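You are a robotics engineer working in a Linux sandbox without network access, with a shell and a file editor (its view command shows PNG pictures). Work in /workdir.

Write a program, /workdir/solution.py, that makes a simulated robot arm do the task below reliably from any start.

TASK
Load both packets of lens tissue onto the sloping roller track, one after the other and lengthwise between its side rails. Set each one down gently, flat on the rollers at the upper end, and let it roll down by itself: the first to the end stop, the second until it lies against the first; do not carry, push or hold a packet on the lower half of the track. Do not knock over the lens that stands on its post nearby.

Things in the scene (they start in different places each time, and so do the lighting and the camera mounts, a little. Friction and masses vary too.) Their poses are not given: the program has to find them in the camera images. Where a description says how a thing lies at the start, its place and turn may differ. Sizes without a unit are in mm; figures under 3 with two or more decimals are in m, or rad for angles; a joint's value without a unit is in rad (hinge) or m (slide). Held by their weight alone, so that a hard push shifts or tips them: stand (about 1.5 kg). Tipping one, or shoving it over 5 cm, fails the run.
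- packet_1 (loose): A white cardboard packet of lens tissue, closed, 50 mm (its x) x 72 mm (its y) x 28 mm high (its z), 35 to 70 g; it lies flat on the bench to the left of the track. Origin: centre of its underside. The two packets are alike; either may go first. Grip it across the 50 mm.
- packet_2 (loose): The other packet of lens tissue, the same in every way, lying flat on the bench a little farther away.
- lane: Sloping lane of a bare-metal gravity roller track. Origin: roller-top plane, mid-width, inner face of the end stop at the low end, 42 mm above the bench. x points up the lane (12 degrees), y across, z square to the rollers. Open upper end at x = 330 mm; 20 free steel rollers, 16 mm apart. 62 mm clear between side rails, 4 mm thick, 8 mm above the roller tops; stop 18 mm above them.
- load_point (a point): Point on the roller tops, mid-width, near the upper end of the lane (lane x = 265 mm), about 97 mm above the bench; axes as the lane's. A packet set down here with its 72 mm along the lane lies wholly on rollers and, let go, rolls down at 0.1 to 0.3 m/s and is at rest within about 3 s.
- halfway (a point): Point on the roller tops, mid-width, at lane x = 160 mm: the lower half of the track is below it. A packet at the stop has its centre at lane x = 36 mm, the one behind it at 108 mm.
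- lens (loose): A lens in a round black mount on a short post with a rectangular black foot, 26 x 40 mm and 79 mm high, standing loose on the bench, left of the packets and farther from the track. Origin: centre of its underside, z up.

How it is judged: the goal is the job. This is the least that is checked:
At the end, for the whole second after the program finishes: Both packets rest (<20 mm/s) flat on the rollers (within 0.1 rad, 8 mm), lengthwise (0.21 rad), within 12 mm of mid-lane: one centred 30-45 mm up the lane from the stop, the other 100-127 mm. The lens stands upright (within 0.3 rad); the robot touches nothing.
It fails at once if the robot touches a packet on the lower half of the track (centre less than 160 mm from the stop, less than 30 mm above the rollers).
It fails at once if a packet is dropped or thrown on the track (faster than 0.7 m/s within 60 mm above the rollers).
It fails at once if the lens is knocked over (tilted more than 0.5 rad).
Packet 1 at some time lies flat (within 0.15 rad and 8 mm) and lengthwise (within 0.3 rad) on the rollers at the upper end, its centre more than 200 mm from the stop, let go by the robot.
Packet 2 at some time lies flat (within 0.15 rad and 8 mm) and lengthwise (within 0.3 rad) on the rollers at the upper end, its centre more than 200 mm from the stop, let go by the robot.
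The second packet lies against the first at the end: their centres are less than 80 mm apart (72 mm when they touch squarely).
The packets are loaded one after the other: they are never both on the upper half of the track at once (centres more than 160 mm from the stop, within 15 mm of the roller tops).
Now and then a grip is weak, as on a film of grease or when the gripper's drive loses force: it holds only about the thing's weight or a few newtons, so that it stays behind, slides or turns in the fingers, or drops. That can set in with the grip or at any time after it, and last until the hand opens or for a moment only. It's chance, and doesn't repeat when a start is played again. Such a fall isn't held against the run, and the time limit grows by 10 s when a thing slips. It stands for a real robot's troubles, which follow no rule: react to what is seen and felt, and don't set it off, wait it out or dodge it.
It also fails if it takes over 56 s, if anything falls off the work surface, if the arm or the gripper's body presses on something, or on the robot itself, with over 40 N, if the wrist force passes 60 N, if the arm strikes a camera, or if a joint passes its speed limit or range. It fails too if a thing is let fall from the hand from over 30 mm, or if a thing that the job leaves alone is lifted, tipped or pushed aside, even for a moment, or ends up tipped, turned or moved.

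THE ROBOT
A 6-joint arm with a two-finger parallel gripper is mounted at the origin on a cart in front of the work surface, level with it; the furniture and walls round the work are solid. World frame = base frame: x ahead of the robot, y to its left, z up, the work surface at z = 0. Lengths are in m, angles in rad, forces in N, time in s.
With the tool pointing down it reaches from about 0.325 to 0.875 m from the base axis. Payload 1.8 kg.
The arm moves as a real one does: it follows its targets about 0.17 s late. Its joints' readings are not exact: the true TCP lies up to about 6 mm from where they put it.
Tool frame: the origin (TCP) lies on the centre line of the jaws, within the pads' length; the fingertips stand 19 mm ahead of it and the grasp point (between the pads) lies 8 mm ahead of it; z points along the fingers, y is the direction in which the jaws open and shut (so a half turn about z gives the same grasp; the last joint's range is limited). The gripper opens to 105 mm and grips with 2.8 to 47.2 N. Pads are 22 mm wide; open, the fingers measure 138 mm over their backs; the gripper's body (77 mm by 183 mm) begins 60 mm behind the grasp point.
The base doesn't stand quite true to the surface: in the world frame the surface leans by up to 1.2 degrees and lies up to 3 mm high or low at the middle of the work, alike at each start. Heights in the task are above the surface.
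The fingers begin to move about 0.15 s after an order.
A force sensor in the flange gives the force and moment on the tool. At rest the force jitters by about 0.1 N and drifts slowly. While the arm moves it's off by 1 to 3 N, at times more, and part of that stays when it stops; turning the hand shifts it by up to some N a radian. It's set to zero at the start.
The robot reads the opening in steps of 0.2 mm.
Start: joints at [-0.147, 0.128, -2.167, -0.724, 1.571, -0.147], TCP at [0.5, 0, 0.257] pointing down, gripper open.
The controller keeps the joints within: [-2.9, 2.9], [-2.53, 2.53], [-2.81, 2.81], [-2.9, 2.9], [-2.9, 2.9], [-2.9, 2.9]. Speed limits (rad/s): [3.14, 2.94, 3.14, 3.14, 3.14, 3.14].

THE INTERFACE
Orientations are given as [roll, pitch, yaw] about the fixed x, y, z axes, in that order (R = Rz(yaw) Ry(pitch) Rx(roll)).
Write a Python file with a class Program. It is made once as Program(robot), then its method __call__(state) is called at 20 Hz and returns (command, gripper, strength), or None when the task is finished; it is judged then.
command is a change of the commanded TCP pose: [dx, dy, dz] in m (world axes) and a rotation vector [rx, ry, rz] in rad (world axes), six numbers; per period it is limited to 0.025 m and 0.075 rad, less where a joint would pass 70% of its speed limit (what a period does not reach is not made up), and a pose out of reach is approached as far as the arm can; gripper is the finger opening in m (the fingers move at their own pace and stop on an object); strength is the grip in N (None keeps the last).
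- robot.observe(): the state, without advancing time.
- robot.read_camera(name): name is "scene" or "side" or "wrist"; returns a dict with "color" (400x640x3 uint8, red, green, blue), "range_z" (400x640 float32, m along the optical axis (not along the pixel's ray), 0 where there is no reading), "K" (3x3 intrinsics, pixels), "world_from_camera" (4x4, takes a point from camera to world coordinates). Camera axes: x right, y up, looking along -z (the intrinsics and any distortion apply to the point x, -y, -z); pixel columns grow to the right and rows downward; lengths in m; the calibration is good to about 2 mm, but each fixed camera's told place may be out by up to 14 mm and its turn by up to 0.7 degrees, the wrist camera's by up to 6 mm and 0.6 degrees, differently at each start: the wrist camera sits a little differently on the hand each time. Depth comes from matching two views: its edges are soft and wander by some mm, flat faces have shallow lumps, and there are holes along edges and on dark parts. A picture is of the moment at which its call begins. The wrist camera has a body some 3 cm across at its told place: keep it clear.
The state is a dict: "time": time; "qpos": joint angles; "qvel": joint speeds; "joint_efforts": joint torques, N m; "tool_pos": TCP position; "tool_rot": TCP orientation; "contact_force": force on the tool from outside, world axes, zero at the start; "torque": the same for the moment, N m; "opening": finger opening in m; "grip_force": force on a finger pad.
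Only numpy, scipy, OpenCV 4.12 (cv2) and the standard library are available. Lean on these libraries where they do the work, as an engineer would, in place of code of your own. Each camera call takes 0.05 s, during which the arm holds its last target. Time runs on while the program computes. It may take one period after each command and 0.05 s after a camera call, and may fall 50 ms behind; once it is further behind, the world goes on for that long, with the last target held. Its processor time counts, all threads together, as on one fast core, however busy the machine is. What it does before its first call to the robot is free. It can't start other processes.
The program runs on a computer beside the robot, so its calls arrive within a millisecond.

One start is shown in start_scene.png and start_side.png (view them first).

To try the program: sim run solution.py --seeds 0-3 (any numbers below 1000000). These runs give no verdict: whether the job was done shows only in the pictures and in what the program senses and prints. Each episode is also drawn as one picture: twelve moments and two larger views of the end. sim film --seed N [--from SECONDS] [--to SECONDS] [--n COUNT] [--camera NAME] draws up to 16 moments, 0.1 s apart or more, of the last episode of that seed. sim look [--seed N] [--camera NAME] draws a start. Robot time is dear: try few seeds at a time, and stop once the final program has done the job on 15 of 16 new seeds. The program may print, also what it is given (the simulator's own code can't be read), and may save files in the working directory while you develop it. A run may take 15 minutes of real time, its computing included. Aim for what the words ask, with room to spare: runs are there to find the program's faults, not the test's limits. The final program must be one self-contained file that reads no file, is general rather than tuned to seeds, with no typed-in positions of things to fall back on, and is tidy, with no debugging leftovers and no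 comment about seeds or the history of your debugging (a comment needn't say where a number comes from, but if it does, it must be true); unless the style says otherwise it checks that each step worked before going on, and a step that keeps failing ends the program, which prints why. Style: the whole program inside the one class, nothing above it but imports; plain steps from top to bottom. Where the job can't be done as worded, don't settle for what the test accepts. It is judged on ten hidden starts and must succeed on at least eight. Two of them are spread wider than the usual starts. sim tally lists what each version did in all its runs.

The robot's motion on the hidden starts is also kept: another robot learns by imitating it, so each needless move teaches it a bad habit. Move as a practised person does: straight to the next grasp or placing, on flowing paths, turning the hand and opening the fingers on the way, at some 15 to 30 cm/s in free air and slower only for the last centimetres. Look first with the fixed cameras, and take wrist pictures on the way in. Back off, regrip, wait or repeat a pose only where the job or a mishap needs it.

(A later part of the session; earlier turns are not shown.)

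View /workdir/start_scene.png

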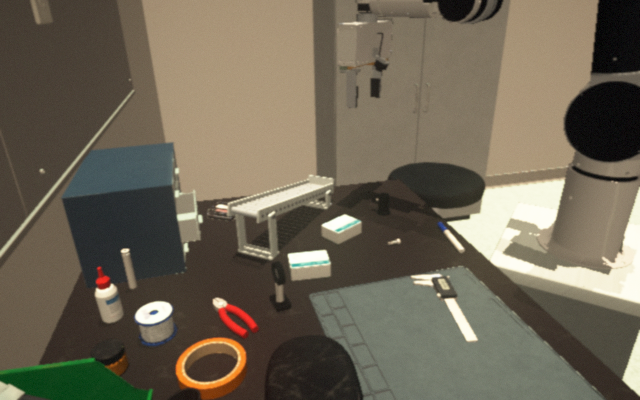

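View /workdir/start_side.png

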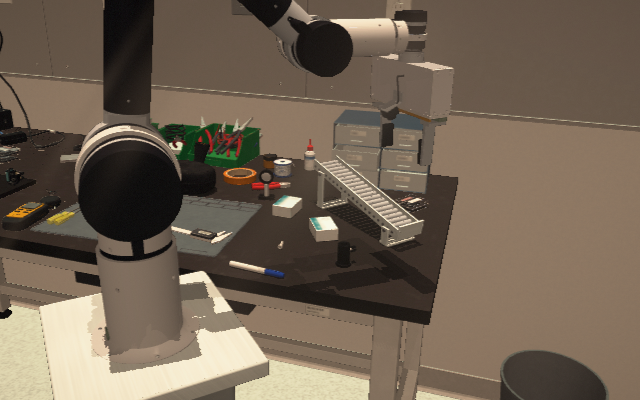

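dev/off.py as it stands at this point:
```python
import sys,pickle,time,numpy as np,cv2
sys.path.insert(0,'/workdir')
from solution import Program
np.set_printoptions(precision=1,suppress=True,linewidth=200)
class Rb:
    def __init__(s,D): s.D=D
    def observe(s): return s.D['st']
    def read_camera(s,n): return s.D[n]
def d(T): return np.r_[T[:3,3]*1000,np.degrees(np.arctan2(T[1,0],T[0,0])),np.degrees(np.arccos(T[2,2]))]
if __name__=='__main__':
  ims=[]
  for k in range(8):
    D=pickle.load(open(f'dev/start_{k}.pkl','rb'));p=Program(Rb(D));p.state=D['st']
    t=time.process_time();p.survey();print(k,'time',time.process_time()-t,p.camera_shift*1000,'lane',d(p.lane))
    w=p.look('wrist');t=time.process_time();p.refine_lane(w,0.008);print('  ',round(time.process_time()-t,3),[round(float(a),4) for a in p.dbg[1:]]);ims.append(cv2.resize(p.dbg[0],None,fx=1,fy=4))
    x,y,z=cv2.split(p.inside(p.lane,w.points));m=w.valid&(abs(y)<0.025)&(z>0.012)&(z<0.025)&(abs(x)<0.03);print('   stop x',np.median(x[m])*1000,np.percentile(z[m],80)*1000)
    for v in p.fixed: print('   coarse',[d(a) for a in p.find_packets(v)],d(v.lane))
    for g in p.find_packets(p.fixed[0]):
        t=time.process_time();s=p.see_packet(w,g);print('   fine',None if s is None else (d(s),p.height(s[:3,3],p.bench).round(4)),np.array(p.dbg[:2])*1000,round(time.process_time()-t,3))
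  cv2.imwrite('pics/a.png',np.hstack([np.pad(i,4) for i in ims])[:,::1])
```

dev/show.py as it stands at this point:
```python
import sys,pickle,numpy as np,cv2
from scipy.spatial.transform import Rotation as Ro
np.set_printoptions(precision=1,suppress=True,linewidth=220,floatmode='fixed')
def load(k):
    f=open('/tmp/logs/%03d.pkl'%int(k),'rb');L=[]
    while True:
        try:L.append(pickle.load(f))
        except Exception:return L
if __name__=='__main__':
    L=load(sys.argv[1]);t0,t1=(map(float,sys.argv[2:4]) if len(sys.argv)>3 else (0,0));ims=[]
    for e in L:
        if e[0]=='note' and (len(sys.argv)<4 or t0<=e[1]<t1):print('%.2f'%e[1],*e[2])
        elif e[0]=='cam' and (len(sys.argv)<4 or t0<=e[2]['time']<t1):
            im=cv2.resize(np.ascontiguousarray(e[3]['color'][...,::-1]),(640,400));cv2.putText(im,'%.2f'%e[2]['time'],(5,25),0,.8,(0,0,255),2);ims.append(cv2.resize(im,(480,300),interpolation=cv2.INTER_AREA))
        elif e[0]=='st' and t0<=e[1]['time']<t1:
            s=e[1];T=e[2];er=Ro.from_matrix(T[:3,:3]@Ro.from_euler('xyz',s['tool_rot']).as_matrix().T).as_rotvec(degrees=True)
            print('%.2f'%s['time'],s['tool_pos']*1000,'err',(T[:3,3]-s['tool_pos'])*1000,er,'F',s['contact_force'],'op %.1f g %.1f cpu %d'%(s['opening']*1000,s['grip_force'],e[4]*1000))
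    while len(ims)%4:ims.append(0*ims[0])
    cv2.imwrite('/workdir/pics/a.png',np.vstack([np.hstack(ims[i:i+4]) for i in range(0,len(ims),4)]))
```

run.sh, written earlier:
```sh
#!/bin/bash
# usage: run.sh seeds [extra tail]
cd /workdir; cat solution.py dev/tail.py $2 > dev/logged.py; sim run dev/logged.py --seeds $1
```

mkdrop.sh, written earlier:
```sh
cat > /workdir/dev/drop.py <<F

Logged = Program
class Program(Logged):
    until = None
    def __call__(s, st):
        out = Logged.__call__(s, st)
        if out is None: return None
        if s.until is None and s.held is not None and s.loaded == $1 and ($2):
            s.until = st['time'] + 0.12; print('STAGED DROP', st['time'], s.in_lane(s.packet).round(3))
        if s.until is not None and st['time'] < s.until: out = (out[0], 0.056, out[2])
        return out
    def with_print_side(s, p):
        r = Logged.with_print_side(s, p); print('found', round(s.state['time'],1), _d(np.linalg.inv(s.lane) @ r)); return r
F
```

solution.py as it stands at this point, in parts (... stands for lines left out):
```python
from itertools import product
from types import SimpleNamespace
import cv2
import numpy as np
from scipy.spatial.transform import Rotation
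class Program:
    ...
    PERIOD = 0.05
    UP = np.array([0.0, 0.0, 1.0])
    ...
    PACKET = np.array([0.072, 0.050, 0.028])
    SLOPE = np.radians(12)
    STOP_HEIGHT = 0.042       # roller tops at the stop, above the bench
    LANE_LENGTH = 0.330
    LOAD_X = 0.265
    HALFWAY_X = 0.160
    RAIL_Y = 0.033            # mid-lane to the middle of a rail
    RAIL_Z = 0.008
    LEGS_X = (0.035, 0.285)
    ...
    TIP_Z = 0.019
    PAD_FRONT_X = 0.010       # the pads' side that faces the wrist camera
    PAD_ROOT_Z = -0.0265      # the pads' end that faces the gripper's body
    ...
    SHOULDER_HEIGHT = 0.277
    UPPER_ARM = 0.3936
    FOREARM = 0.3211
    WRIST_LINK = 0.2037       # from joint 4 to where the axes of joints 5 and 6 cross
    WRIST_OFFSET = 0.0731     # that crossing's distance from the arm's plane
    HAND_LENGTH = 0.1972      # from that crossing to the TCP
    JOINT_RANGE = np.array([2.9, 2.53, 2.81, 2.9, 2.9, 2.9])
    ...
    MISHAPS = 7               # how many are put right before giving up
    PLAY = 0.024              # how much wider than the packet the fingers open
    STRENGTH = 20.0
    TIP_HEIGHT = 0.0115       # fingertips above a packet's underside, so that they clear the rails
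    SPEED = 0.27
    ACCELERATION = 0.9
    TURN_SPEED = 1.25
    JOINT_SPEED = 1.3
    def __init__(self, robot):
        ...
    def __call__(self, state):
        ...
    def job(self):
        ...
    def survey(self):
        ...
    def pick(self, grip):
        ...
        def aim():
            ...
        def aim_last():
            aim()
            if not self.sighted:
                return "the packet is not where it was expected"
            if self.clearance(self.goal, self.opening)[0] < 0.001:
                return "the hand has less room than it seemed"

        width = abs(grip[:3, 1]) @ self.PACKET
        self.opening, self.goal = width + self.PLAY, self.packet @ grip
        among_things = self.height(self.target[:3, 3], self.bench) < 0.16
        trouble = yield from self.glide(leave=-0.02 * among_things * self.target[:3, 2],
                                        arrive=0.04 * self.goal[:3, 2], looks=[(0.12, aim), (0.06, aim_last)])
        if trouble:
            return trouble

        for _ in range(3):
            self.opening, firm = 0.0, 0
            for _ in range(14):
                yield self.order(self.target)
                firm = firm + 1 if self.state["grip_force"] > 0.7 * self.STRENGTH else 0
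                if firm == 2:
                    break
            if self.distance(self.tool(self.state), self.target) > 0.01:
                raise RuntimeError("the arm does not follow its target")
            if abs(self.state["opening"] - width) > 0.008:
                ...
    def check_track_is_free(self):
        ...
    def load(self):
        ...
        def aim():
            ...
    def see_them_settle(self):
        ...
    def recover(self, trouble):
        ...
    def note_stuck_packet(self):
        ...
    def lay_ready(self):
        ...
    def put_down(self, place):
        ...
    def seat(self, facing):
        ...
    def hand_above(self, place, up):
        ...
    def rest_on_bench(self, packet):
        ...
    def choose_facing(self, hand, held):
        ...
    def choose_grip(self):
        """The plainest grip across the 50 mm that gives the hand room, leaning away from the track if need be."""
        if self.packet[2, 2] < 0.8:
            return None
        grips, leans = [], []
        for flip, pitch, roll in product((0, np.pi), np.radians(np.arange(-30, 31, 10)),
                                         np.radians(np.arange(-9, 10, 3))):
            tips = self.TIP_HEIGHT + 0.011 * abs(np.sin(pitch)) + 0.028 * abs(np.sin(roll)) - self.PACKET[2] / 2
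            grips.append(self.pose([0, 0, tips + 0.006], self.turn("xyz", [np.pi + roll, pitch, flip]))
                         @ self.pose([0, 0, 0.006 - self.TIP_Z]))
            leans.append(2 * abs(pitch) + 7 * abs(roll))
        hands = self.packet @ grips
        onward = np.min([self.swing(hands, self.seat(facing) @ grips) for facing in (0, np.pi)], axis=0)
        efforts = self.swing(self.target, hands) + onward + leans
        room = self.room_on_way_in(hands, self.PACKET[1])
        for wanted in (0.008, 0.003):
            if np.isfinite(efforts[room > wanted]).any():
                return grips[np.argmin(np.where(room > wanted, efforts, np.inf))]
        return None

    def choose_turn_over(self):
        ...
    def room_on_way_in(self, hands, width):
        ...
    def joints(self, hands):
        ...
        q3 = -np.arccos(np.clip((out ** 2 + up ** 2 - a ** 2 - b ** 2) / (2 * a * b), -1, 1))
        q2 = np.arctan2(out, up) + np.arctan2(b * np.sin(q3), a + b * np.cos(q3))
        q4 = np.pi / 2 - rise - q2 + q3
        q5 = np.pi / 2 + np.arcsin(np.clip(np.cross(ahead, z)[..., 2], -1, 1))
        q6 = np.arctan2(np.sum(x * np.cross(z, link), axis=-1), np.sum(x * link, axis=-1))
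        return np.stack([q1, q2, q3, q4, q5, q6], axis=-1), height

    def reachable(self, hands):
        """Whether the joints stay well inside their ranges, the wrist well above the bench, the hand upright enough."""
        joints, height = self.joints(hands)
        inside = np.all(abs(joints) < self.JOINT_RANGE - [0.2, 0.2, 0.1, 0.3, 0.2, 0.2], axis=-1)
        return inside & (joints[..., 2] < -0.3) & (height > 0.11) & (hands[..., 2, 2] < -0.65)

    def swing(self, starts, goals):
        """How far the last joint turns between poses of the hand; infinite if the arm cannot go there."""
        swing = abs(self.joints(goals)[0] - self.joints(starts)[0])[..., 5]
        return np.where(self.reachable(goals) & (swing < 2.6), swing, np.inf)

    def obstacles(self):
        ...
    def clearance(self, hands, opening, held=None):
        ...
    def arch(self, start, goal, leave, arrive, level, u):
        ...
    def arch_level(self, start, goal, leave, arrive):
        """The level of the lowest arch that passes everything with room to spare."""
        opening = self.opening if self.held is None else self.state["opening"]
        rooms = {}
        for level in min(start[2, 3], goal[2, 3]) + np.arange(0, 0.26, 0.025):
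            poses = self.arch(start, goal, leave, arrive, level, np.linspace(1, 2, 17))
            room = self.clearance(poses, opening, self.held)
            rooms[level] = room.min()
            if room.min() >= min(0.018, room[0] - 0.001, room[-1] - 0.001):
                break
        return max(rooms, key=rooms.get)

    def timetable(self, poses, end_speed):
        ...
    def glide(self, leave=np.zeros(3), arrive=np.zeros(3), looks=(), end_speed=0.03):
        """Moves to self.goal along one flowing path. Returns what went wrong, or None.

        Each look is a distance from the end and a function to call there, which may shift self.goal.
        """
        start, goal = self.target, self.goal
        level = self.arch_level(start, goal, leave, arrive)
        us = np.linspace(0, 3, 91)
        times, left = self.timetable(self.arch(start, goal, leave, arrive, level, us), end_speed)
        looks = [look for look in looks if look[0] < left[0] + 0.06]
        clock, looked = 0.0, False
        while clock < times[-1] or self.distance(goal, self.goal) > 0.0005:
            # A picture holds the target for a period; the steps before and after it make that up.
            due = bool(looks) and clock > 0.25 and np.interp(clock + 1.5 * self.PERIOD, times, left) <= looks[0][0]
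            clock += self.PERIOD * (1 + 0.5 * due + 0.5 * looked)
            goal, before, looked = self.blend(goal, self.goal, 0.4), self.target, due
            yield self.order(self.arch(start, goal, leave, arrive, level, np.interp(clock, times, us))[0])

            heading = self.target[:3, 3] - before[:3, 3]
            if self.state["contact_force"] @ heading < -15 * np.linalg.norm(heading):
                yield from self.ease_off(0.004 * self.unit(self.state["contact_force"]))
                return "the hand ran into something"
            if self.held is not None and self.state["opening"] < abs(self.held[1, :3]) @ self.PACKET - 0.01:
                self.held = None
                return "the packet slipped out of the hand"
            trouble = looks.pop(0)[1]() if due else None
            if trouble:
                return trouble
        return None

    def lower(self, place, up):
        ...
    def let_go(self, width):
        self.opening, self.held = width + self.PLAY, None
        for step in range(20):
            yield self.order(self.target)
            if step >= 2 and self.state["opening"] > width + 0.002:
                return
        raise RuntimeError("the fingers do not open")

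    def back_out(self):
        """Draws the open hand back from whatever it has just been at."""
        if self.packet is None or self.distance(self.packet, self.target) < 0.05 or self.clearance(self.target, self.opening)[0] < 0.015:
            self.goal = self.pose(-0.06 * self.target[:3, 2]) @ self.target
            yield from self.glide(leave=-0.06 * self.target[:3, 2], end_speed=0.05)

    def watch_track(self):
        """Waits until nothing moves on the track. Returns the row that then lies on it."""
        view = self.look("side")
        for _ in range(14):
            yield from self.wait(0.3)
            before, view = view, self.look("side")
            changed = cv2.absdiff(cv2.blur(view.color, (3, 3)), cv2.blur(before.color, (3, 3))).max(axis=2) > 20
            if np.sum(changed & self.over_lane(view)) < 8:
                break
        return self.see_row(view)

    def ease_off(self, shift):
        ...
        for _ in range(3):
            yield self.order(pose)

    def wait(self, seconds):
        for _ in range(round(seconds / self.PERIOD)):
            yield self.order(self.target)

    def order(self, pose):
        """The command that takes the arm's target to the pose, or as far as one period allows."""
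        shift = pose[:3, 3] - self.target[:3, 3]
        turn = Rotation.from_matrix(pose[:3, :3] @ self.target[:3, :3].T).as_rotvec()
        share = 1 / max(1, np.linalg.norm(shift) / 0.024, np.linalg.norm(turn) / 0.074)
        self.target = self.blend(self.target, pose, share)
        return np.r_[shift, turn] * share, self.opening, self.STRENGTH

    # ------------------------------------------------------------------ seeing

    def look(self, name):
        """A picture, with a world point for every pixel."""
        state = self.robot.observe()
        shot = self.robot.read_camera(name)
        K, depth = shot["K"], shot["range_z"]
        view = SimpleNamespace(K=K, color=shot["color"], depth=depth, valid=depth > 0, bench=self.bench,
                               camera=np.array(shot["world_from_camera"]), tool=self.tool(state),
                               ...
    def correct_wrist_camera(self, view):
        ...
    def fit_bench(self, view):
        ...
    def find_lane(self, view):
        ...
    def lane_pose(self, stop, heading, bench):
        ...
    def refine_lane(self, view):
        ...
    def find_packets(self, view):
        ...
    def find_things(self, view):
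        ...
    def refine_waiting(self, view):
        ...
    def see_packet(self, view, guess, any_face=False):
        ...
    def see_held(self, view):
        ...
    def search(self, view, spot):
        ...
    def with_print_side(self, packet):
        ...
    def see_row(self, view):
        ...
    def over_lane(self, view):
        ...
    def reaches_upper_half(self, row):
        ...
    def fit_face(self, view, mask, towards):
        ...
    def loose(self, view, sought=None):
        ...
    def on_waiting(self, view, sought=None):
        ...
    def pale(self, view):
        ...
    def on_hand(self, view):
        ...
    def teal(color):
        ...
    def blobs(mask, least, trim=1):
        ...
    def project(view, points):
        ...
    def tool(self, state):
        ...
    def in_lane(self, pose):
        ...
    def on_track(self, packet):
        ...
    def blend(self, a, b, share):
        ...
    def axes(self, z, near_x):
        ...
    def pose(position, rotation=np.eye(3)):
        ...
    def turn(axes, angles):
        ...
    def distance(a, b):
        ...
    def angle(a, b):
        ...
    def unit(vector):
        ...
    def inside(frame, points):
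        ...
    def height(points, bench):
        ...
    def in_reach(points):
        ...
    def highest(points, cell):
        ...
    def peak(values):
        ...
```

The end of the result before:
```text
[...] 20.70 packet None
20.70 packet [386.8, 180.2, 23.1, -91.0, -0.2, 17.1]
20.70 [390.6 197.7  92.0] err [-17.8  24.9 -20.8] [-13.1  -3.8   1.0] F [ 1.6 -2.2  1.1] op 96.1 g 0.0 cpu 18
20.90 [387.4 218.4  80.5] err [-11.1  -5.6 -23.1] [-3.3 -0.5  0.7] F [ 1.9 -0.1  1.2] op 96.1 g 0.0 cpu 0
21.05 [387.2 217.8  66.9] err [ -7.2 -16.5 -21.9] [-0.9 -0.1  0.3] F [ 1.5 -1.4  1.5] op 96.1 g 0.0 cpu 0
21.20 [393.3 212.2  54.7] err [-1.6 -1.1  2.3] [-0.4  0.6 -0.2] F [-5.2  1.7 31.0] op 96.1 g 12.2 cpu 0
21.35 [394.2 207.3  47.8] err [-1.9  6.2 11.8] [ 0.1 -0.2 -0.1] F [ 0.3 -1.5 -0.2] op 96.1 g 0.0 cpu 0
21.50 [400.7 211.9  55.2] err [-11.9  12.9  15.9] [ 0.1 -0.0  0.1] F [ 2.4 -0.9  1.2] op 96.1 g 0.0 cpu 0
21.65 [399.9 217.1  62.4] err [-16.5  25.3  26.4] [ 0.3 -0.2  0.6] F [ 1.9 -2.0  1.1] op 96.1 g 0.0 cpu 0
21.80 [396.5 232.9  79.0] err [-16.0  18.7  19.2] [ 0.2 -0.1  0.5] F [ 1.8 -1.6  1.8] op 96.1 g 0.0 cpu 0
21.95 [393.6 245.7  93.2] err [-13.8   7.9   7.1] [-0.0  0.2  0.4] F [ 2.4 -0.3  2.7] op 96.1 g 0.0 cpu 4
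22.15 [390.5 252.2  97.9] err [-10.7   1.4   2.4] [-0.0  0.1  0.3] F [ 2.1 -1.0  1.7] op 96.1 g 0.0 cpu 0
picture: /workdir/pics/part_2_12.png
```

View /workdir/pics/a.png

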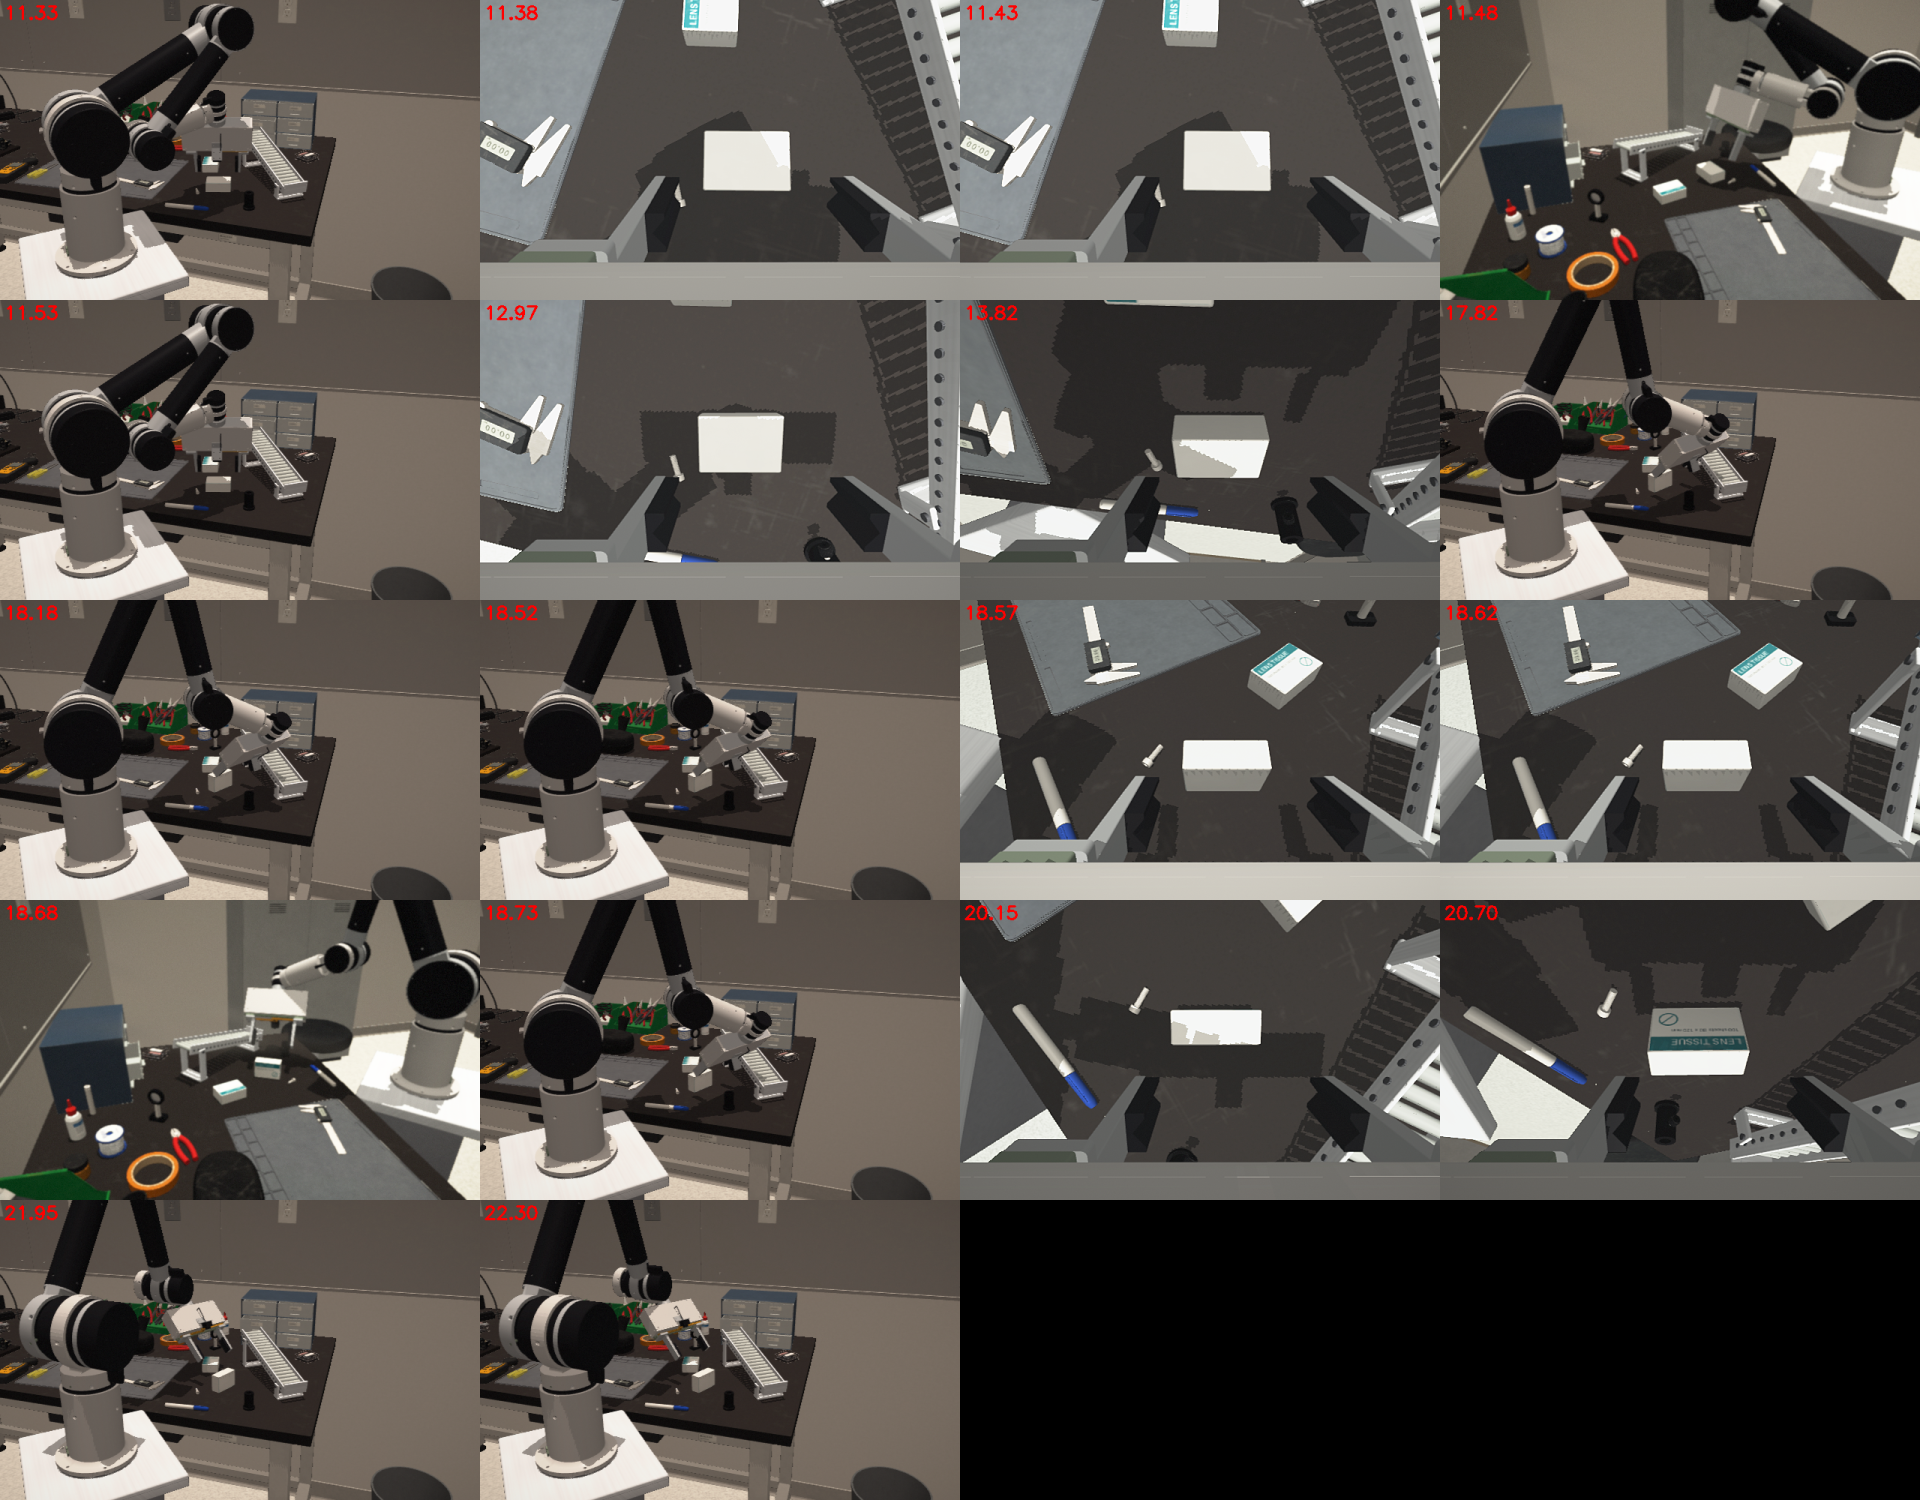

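```bash
cd /workdir; cat > dev/jl.py <<'E'
from off import *
from show import load
np.set_printoptions(precision=2)
p=Program(None);S=[e for e in load(sys.argv[1]) if e[0]=='st'];J=p.joints(np.array([e[2] for e in S]))[0]
for i in range(1,len(S)):
    v=(J[i]-J[i-1])/.05
    if abs(v).max()>1.8 or (abs(J[i])>p.JOINT_RANGE-.08).any(): print('%.2f'%S[i][1]['time'],J[i],v)
E
python3 dev/jl.py 13 | head -30; for k in 6 7 8 9; do echo $k; python3 dev/jl.py $k; done
```

```text
6.78 [ 0.11  0.55 -2.49 -1.64  1.85 -1.04] [-0.32  0.99 -0.70 -1.95  0.47  0.14]
10.28 [ 0.05  1.17 -2.75 -2.56  1.92 -1.00] [-0.18 -0.56 -0.42  0.21  0.04 -0.18]
10.33 [ 0.04  1.15 -2.77 -2.55  1.92 -1.00] [-0.14 -0.48 -0.32  0.20  0.03 -0.15]
10.38 [ 0.04  1.12 -2.78 -2.55  1.92 -1.01] [-0.11 -0.40 -0.25  0.19  0.02 -0.12]
10.43 [ 0.03  1.11 -2.79 -2.54  1.92 -1.01] [-0.09 -0.34 -0.20  0.17  0.02 -0.10]
10.48 [ 0.03  1.09 -2.80 -2.53  1.92 -1.02] [-0.07 -0.28 -0.15  0.15  0.02 -0.08]
10.53 [ 0.02  1.08 -2.80 -2.52  1.92 -1.02] [-0.06 -0.23 -0.12  0.13  0.01 -0.06]
10.58 [ 0.02  1.08 -2.80 -2.52  1.92 -1.02] [-0.00 -0.01 -0.00  0.00  0.00 -0.00]
10.63 [ 0.02  1.08 -2.80 -2.52  1.92 -1.02] [0.00 0.00 0.00 0.00 0.00 0.00]
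10.73 [ 0.02  1.08 -2.80 -2.52  1.92 -1.02] [0.00 0.00 0.00 0.00 0.00 0.00]
10.78 [ 0.02  1.08 -2.80 -2.52  1.92 -1.02] [0.00 0.00 0.00 0.00 0.00 0.00]
10.83 [ 0.02  1.08 -2.80 -2.52  1.92 -1.02] [0.00 0.00 0.00 0.00 0.00 0.00]
10.88 [ 0.02  1.08 -2.80 -2.52  1.92 -1.02] [0.00 0.00 0.00 0.00 0.00 0.00]
10.93 [ 0.02  1.08 -2.80 -2.52  1.92 -1.02] [0.00 0.00 0.00 0.00 0.00 0.00]
10.98 [ 0.02  1.08 -2.80 -2.52  1.92 -1.02] [0.00 0.00 0.00 0.00 0.00 0.00]
11.08 [ 0.02  1.08 -2.80 -2.52  1.92 -1.02] [0.00 0.00 0.00 0.00 0.00 0.00]
11.13 [ 0.02  1.08 -2.80 -2.52  1.92 -1.02] [0.00 0.00 0.00 0.00 0.00 0.00]
11.18 [ 0.02  1.08 -2.80 -2.52  1.92 -1.02] [0.00 0.00 0.00 0.00 0.00 0.00]
11.23 [ 0.02  1.08 -2.80 -2.52  1.92 -1.02] [0.00 0.00 0.00 0.00 0.00 0.00]
11.28 [ 0.02  1.08 -2.80 -2.52  1.92 -1.02] [0.00 0.00 0.00 0.00 0.00 0.00]
11.33 [ 0.02  1.08 -2.81 -2.52  1.92 -1.02] [-0.02 -0.10 -0.05  0.06  0.00 -0.03]
11.97 [ 0.02  1.06 -2.81 -2.51  1.93 -1.03] [-0.07 -0.28 -0.14  0.17  0.01 -0.07]
12.03 [ 0.01  1.04 -2.82 -2.49  1.93 -1.03] [-0.12 -0.50 -0.23  0.32  0.02 -0.12]
12.07 [ 0.01  1.01 -2.84 -2.47  1.93 -1.04] [-0.15 -0.66 -0.26  0.45  0.03 -0.15]
12.12 [ 0.00  0.97 -2.84 -2.45  1.93 -1.04] [-0.06 -0.63 -0.15  0.54 -0.05 -0.08]
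12.18 [ 0.02  0.91 -2.84 -2.37  1.90 -1.03] [ 0.28 -1.23  0.12  1.53 -0.51  0.20]
12.22 [ 0.03  0.86 -2.83 -2.29  1.87 -1.02] [ 0.35 -1.08  0.23  1.51 -0.55  0.27]
12.28 [ 0.05  0.81 -2.82 -2.23  1.85 -1.01] [ 0.32 -0.89  0.24  1.32 -0.50  0.26]
12.32 [ 0.07  0.77 -2.80 -2.16  1.82 -0.99] [ 0.32 -0.82  0.26  1.28 -0.49  0.26]
12.38 [ 0.08  0.74 -2.79 -2.10  1.80 -0.98] [ 0.31 -0.74  0.27  1.22 -0.48  0.26]
6
5.78 [ 0.49  0.56 -2.04 -1.07  1.58 -0.35] [ 0.55  0.35 -0.32 -0.37 -0.34  1.96]
7.73 [ 0.44  0.54 -2.03 -1.07  1.64 -0.64] [-0.49 -0.25  0.27  0.28  0.41 -1.89]
7.78 [ 0.41  0.53 -2.02 -1.06  1.66 -0.74] [-0.50 -0.10  0.30  0.22  0.43 -1.89]
7.88 [ 0.39  0.53 -2.00 -1.05  1.68 -0.83] [-0.50 -0.02  0.35  0.22  0.46 -1.89]
7.93 [ 0.36  0.54 -1.98 -1.04  1.71 -0.92] [-0.50  0.07  0.40  0.24  0.48 -1.89]
7.98 [ 0.34  0.54 -1.96 -1.02  1.73 -1.02] [-0.50  0.18  0.46  0.25  0.49 -1.90]
7
8
5.48 [ 0.40  0.50 -2.23 -1.19  1.60 -0.49] [ 0.60  0.28 -0.47 -0.45 -0.38  1.99]
7.38 [ 0.36  0.48 -2.22 -1.19  1.65 -0.71] [-0.57 -0.40  0.44  0.59  0.44 -1.95]
7.43 [ 0.33  0.47 -2.19 -1.17  1.67 -0.81] [-0.57 -0.19  0.49  0.49  0.47 -1.94]
7.53 [ 0.30  0.47 -2.17 -1.14  1.70 -0.90] [-0.54 -0.07  0.53  0.46  0.47 -1.84]
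9
1.08 [ 0.07  0.35 -2.61 -1.39  1.57 -0.76] [ 0.49  1.26 -0.73 -1.99  0.00 -0.76]
1.13 [ 0.09  0.43 -2.64 -1.51  1.57 -0.79] [ 0.25  1.71 -0.52 -2.34  0.02 -0.61]
1.28 [ 0.10  0.60 -2.67 -1.71  1.57 -0.80] [ 0.23  2.02 -0.31 -2.37  0.01  0.06]
1.33 [ 0.11  0.69 -2.67 -1.81  1.57 -0.81] [ 0.07  1.88 -0.08 -2.00  0.02 -0.08]
2.58 [ 0.11  0.61 -2.65 -1.71  1.59 -0.85] [ 0.05 -1.93  0.34  2.17  0.20 -0.49]
2.63 [ 0.11  0.53 -2.62 -1.60  1.60 -0.89] [ 0.08 -1.63  0.62  2.10  0.31 -0.74]
5.88 [ 0.39  0.46 -2.40 -1.33  1.59 -0.43] [ 0.59  0.55 -0.51 -0.78 -0.32  1.92]
7.73 [ 0.33  0.43 -2.37 -1.31  1.64 -0.72] [-0.57 -0.49  0.47  0.75  0.43 -1.96]
7.78 [ 0.30  0.41 -2.35 -1.27  1.67 -0.82] [-0.56 -0.29  0.52  0.64  0.45 -1.95]
7.88 [ 0.27  0.41 -2.32 -1.24  1.69 -0.92] [-0.55 -0.16  0.57  0.62  0.47 -1.94]
7.93 [ 0.25  0.40 -2.29 -1.21  1.71 -1.01] [-0.53 -0.03  0.62  0.60  0.48 -1.90]
```

```bash
cd /workdir; python3 - <<'E'
s=open('solution.py').read()
a=s.index('    def order'); b=s.index('    # ------------------------------------------------------------------ seeing')
s=s[:a]+'''    def order(self, pose):
        """The command that takes the arm's target towards the pose, kept to what the controller carries out in full."""
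        shift = pose[:3, 3] - self.target[:3, 3]
        turn = Rotation.from_matrix(pose[:3, :3] @ self.target[:3, :3].T).as_rotvec()
        now, then = self.joints(np.array([self.target, pose]))[0]
        share = 1 / max(1, np.linalg.norm(shift) / 0.024, np.linalg.norm(turn) / 0.074, abs(then - now).max() / 0.098)
        if np.any((abs(now + share * (then - now)) > self.JOINT_RANGE - 0.015) & (abs(then) > abs(now))):
            share = 0.0
        self.target = self.blend(self.target, pose, share)
        return np.r_[shift, turn] * share, self.opening, self.STRENGTH

'''+s[b:]
a=s.index('    def reachable'); b=s.index('    def swing')
s=s[:a]+'''    def reachable(self, hands):
        """Whether the arm can go to the poses and back out of them, its wrist well above the bench."""
        joints, height = self.joints(np.array([hands, hands @ self.pose([0, 0, -0.06])]))
        inside = np.all(abs(joints) < self.JOINT_RANGE - [0.2, 0.2, 0.04, 0.3, 0.2, 0.2], axis=-1)
        return np.all(inside & (joints[..., 2] < -0.3) & (height > 0.11), axis=0) & (hands[..., 2, 2] < -0.65)

'''+s[b:]
s=s.replace('''            room = self.clearance(poses, opening, self.held)
            rooms[level] = room.min()
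            if room.min() >= min(0.018, room[0] - 0.001, room[-1] - 0.001):
''','''            room = self.clearance(poses, opening, self.held)
            rooms[level] = room.min() - np.any(abs(self.joints(poses)[0]) > self.JOINT_RANGE - 0.02)
            if rooms[level] >= min(0.018, room[0] - 0.001, room[-1] - 0.001):
''')
s=s.replace('''        while clock < times[-1] or self.distance(goal, self.goal) > 0.0005:
''','''        while clock < times[-1] or self.distance(self.target, self.goal) > 0.0005:
            if clock > times[-1] + 1.5:
                return "the arm cannot reach its goal"

''')
s=s.replace('''            if self.distance(self.tool(self.state), self.target) > 0.01:
                raise RuntimeError("the arm does not follow its target")
''','')
open('solution.py','w').write(s)
E
python3 dev/off4.py | tail -24 | awk 'NR%4==2||NR%4==3'; dev/run.sh 12-12 dev/drop.py; bash dev/mkdrop.sh 1 "abs(s.in_lane(s.target)[1]) < 0.025"; dev/run.sh 13-14 dev/drop.py
```

```text
   flat y  70:  1 (0.48) FAIL0    0 (0.01) 0 (0.01) FAIL0   
   flat y 100:  0 (0.01) 0 (0.01) 0 (0.01) 0 (0.01) 0 (0.01)
  side+ y  70:  2 (0.85) 2 (0.87) 2 (0.87) 2 (0.86) 2 (0.90)
  side+ y 100:  2 (0.83) 2 (0.83) 2 (0.84) 2 (0.84) 2 (0.82)
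  side- y  70:  2 (0.86) 2 (0.84) 2 (0.84) 2 (0.83) 2 (0.85)
  side- y 100:  2 (0.77) 1 (0.45) 1 (0.46) 2 (0.83) 2 (0.79)
   end+ y  70:  2 (0.86) 2 (0.87) 2 (0.89) 2 (0.90) 2 (0.87)
   end+ y 100:  2 (0.84) 2 (0.83) 2 (0.82) 2 (0.82) 1 (0.42)
   end- y  70:  2 (0.80) 2 (0.78) 2 (0.82) 2 (0.79) 2 (0.83)
   end- y 100:  1 (0.38) 2 (0.71) 2 (0.72) 2 (0.74) 2 (0.76)
 upside y  70:  3 (1.24) FAIL0    3 (1.16) 3 (1.20) FAIL0   
 upside y 100:  3 (1.17) 2 (0.81) 2 (0.80) 3 (1.16) 2 (0.78)
seed 12: ran (37.68 s, 1.07 s of it while the program computed)
  peaks (forces smoothed over 0.04 s; joint_speed as a share of its limit): {'wrist_N': 16.55, 'joint_speed': 0.44}
  printed:
    log 14
    STAGED DROP 3.05 [0.181 0.096 0.029]
    Looking again, because the packet slipped out of the hand.
    found 5.6 [167.5, 103.5, -64.5, 168.0, -4.2, -110.1]
    Looking again, because the packet had to be laid ready first.
    found 10.6 [139.1, 168.5, -58.0, 168.2, -4.3, -109.2]
    Looking again, because the packet had to be laid ready first.
    found 17.7 [141.2, 170.4, -46.7, -100.9, 5.3, -65.1]
    Looking again, because the packet had to be laid ready first.
    found 24.7 [139.3, 169.6, -57.5, -11.3, 5.0, -65.5]
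    Both packets lie at the stop.
seed 12 drawn, picture: /workdir/pics/film_23_12.png
1 run
seed 13: ran (12.59 s, 0.09 s of it while the program computed)
  peaks (forces smoothed over 0.04 s; joint_speed as a share of its limit): {'wrist_N': 4.84, 'joint_speed': 0.45}
  printed:
    log 16
    STAGED DROP 8.0417 [0.289 0.07  0.045]
    Looking again, because the packet has moved out of sight in the hand.
    The packet has rolled down the track.
    Both packets lie at the stop.
seed 14: ran (11.94 s, 0.09 s of it while the program computed)
  peaks (forces smoothed over 0.04 s; joint_speed as a share of its limit): {'wrist_N': 5.61, 'joint_speed': 0.47}
  printed:
    log 15
    STAGED DROP 8.0917 [0.286 0.061 0.053]
    Looking again, because the packet has moved out of sight in the hand.
    The packet has rolled down the track.
    Both packets lie at the stop.
seed 13 drawn, picture: /workdir/pics/film_25_13.png
seed 14 drawn, picture: /workdir/pics/film_25_14.png
2 run
```

```bash
cd /workdir; python3 dev/show.py 16 8 10.5 | cut -c1-140 | awk 'NR%2==0 || /packet|held/'
```

View /workdir/pics/film_23_12.png

View /workdir/pics/film_25_13.png

```text
8.09 [457.2 318.5 173.5] err [ 46.5 -29.4   2.9] [ 3.9 -1.1  4.5] F [ 0.8 -5.1 -1.9] op 49.8 g 19.9 cpu 0
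8.14 held [-6.6, 0.0, 21.9, -177.2, -20.2, 0.0]
8.14 lane [516.1, 302.6, 97.4, -0.8, -12.2, 80.6] (-0.0, 7336, 34, 92, np.float64(0.0), np.float64(0.0))
8.24 [487.9 301.3 181.2] err [ 23.5 -13.6 -18.2] [ 1.3 -0.0  1.4] F [ 2.2 -5.8 -2.2] op 53.3 g 0.0 cpu 0
8.34 [501.1 295.1 179.8] err [ 11.0  -5.2 -27.8] [0.4 0.6 0.4] F [ 1.8 -5.2 -1.4] op 55.7 g 0.0 cpu 0
8.44 [506.6 293.0 166.9] err [  5.9  -1.4 -23.3] [ 0.2  0.0 -0.0] F [ 3.1 -4.9 -2.2] op 51.9 g 0.0 cpu 0
8.49 held None
8.49 [507.7 293.2 160.3] err [  4.9  -1.6 -15.5] [ 0.2 -0.1 -0.1] F [ 1.5 -5.5 -2.6] op 44.2 g 0.0 cpu 19
8.64 [509.2 294.1 146.0] err [ 2.6 -4.8  2.7] [ 0.1 -0.4 -0.2] F [ 2.4 -4.9 -2.5] op 16.5 g 0.0 cpu 1
8.74 [509.9 293.7 144.4] err [  0.1 -11.4  15.6] [ 0.1 -0.4 -0.3] F [ 2.0 -5.1 -1.2] op 2.6 g 0.0 cpu 0
8.84 [512.6 290.6 149.2] err [ -5.4 -17.9  26.5] [-0.1  0.2 -0.2] F [ 2.2 -4.6 -2.2] op 14.3 g 0.0 cpu 0
8.94 [512.8 283.6 160.0] err [ -7.3 -17.5  26.1] [-0.1  0.3 -0.1] F [ 1.3 -4.9 -3.8] op 32.6 g 0.0 cpu 0
9.04 [511.7 275.6 175.9] err [ -7.4 -13.6  17.0] [-0.2  0.6 -0.1] F [ 2.1 -5.1 -2.3] op 51.5 g 0.0 cpu 0
9.14 [510.7 269.0 189.2] err [-6.8 -8.6  6.2] [-0.2  0.9 -0.0] F [ 1.7 -6.1 -1.7] op 69.1 g 0.0 cpu 0
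9.29 [508.2 263.0 198.1] err [-4.3 -2.5 -2.8] [-0.2  0.8 -0.0] F [ 1.5 -5.2 -2.2] op 73.8 g 0.0 cpu 0
9.39 [506.4 261.5 197.7] err [-2.6 -1.0 -2.3] [-0.2  0.5 -0.0] F [ 1.4 -5.4 -2.5] op 74.0 g 0.0 cpu 0
9.49 [505.3 260.9 196.1] err [-1.4 -0.5 -0.7] [-0.1  0.2 -0.0] F [ 1.7 -4.9 -2.5] op 74.0 g 0.0 cpu 0
9.64 [504.6 260.6 195.2] err [-0.8 -0.1  0.1] [-0.1 -0.0 -0.0] F [ 2.0 -5.2 -2.1] op 74.0 g 0.0 cpu 0
9.74 [504.5 260.5 195.5] err [-0.6 -0.0 -0.1] [-0.1 -0.0 -0.0] F [ 2.0 -5.0 -1.7] op 74.0 g 0.0 cpu 0
9.84 [504.5 260.5 196.1] err [-0.6  0.0 -0.7] [-0.1  0.0 -0.0] F [ 2.3 -5.2 -2.2] op 74.0 g 0.0 cpu 0
9.99 [504.5 260.4 196.3] err [-1.3 -2.3  2.9] [-0.1  0.1  0.0] F [ 1.8 -5.1 -2.3] op 74.0 g 0.0 cpu 1
10.09 [504.1 259.9 196.4] err [-2.8 -8.8 14.2] [-0.1 -0.0 -0.0] F [ 2.1 -4.8 -2.5] op 74.0 g 0.0 cpu 0
10.19 [502.8 257.1 199.1] err [ -4.2 -15.6  27.1] [-0.1 -0.3 -0.1] F [ 1.9 -4.3 -3.1] op 74.0 g 0.0 cpu 0
10.29 [501.0 250.7 209.0] err [ -4.2 -15.7  27.8] [-0.1 -0.4 -0.1] F [ 1.6 -4.7 -2.4] op 74.0 g 0.0 cpu 0
10.39 [499.5 242.8 224.4] err [ -3.9 -12.0  19.1] [-0.1 -0.1 -0.0] F [ 1.7 -5.8 -1.7] op 74.0 g 0.0 cpu 0
10.49 [498.2 236.3 237.6] err [-3.0 -7.0  8.3] [-0.2  0.3  0.0] F [ 1.9 -5.7 -1.2] op 74.0 g 0.0 cpu 0
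```

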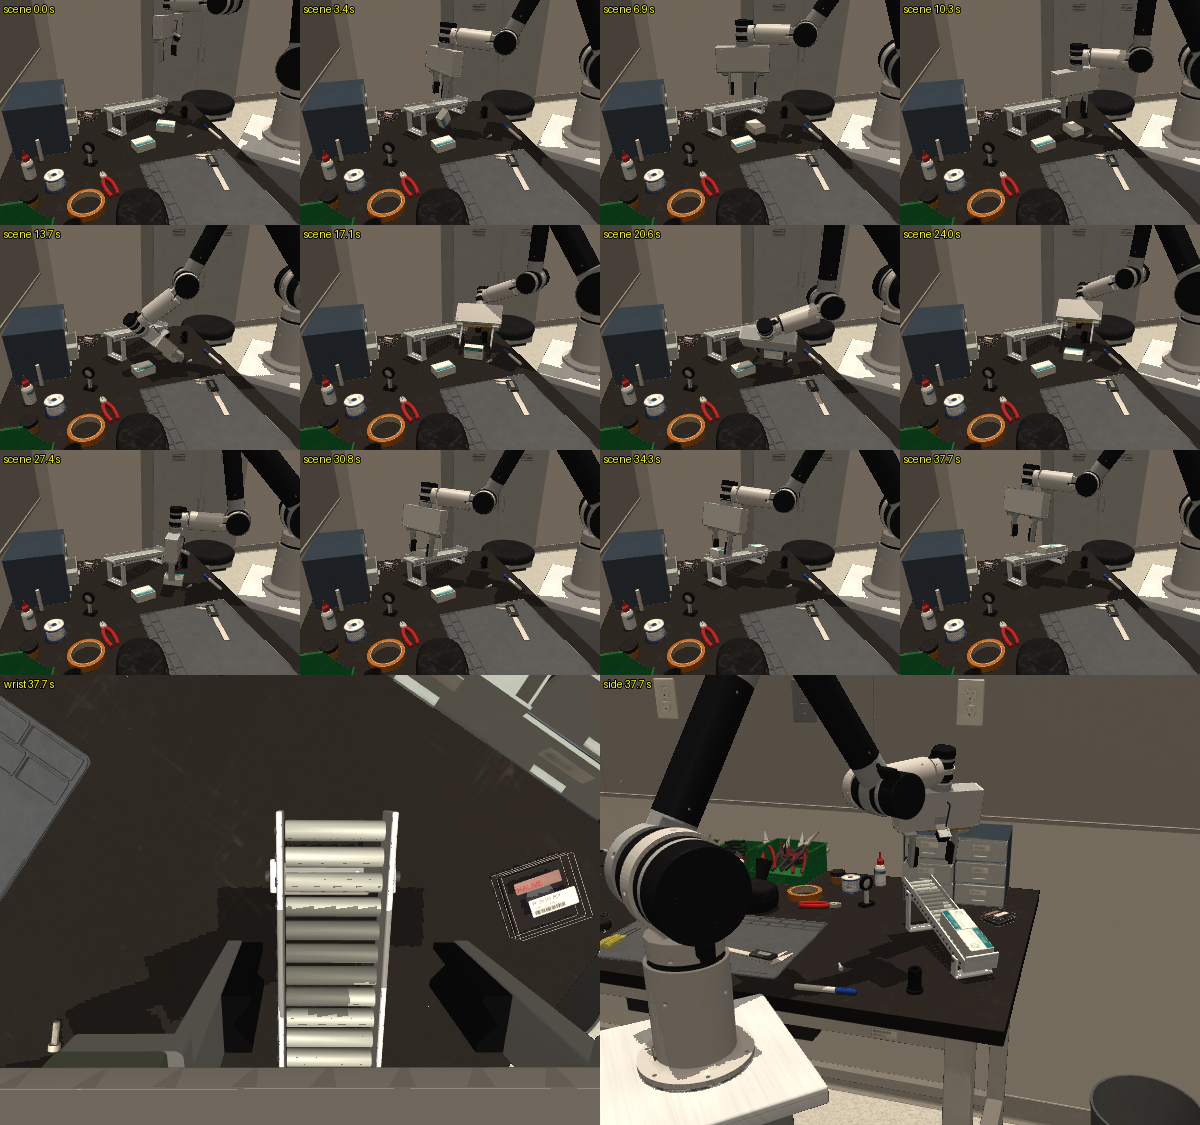

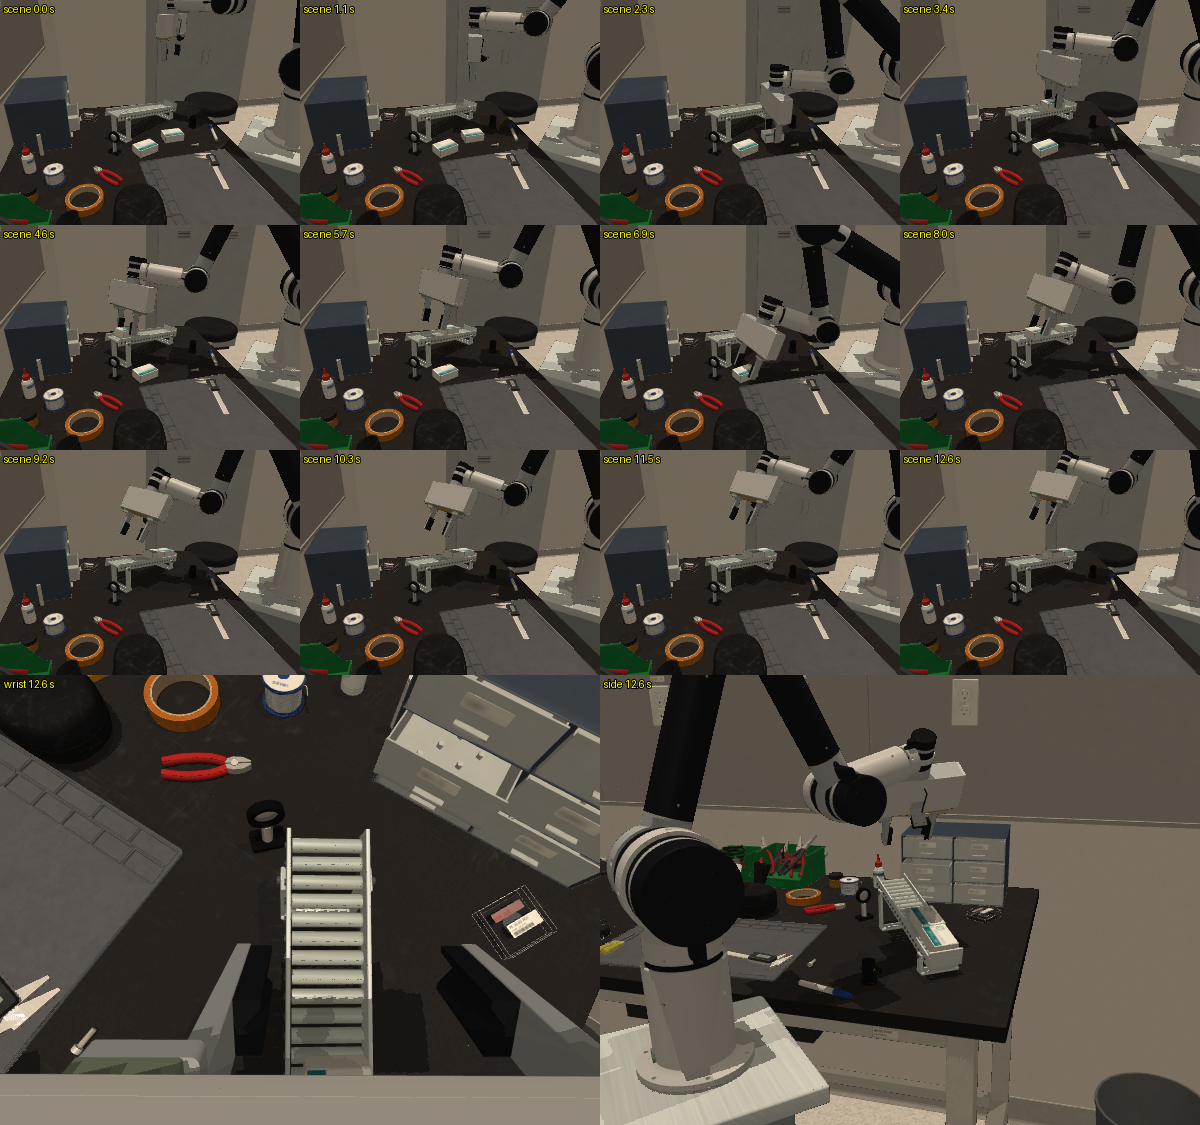

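```bash
cd /workdir; python3 - <<'E'
s=open('solution.py').read()
a=s.index('    def back_out'); b=s.index('    def watch_track')
s=s[:a]+'''    def back_out(self):
        """Draws the open hand straight back, if it is still at the packet's last place."""
        last = self.seat(0.0) if self.packet is None else self.packet
        if self.distance(last, self.target) < 0.05:
            back = -0.06 * self.target[:3, 2]
            self.goal = self.pose(back) @ self.target
            yield from self.glide(leave=back, end_speed=0.05)

'''+s[b:]
s=s.replace('''        onward = np.min([self.swing(hands, self.seat(facing) @ grips) for facing in (0, np.pi)], axis=0)
''','''        seated = np.array([self.seat(facing) @ grips for facing in (0, np.pi)])
        fits = self.clearance(seated, self.PACKET[1]).reshape(2, -1) > 0.001
        onward = np.where(fits, self.swing(hands, seated), np.inf).min(axis=0)
''')
open('solution.py','w').write(s)
E
cat > dev/stage.py <<'F'

Logged = Program
class Program(Logged):
    faked = False; skew = True; until = None
    def __call__(s, st):
        out = Logged.__call__(s, st)
        if out is None: return None
        if s.loaded == 1: s.skew = False
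        if s.until is None and s.held is not None and s.loaded == 1 and s.mishaps >= 2 and s.target[2,3] > 0.04:
            s.until = st['time'] + 0.15; print('STAGED STAY', st['time'])
        if s.until is not None and st['time'] < s.until: out = (out[0], 0.056, out[2])
        return out
    def seat(s, facing):
        p = Logged.seat(s, facing)
        return p @ s.pose([0, 0, .008], s.turn('z', -.6)) if s.skew else p
    def see_held(s, v):
        r = Logged.see_held(s, v)
        if not s.faked: s.faked = True; s.held[2, 3] -= 0.005; print('STAGED SLIDE')
        return r
    def with_print_side(s, p):
        r = Logged.with_print_side(s, p); print('found', round(s.state['time'],1), _d(np.linalg.inv(s.lane) @ r)); return r
F
dev/run.sh 15-15 dev/stage.py
```

```text
seed 15: ran (16.7 s, 0.1 s of it while the program computed)
  peaks (forces smoothed over 0.04 s; joint_speed as a share of its limit): {'wrist_N': 12.37, 'joint_speed': 0.37}
  printed:
    log 17
    STAGED SLIDE
    Looking again, because the packet slides in the fingers.
    found 5.4 [139.0, 141.4, -58.5, -10.2, 7.0, -55.8]
    Both packets lie at the stop.
seed 15 drawn, picture: /workdir/pics/film_26_15.png
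1 run
```

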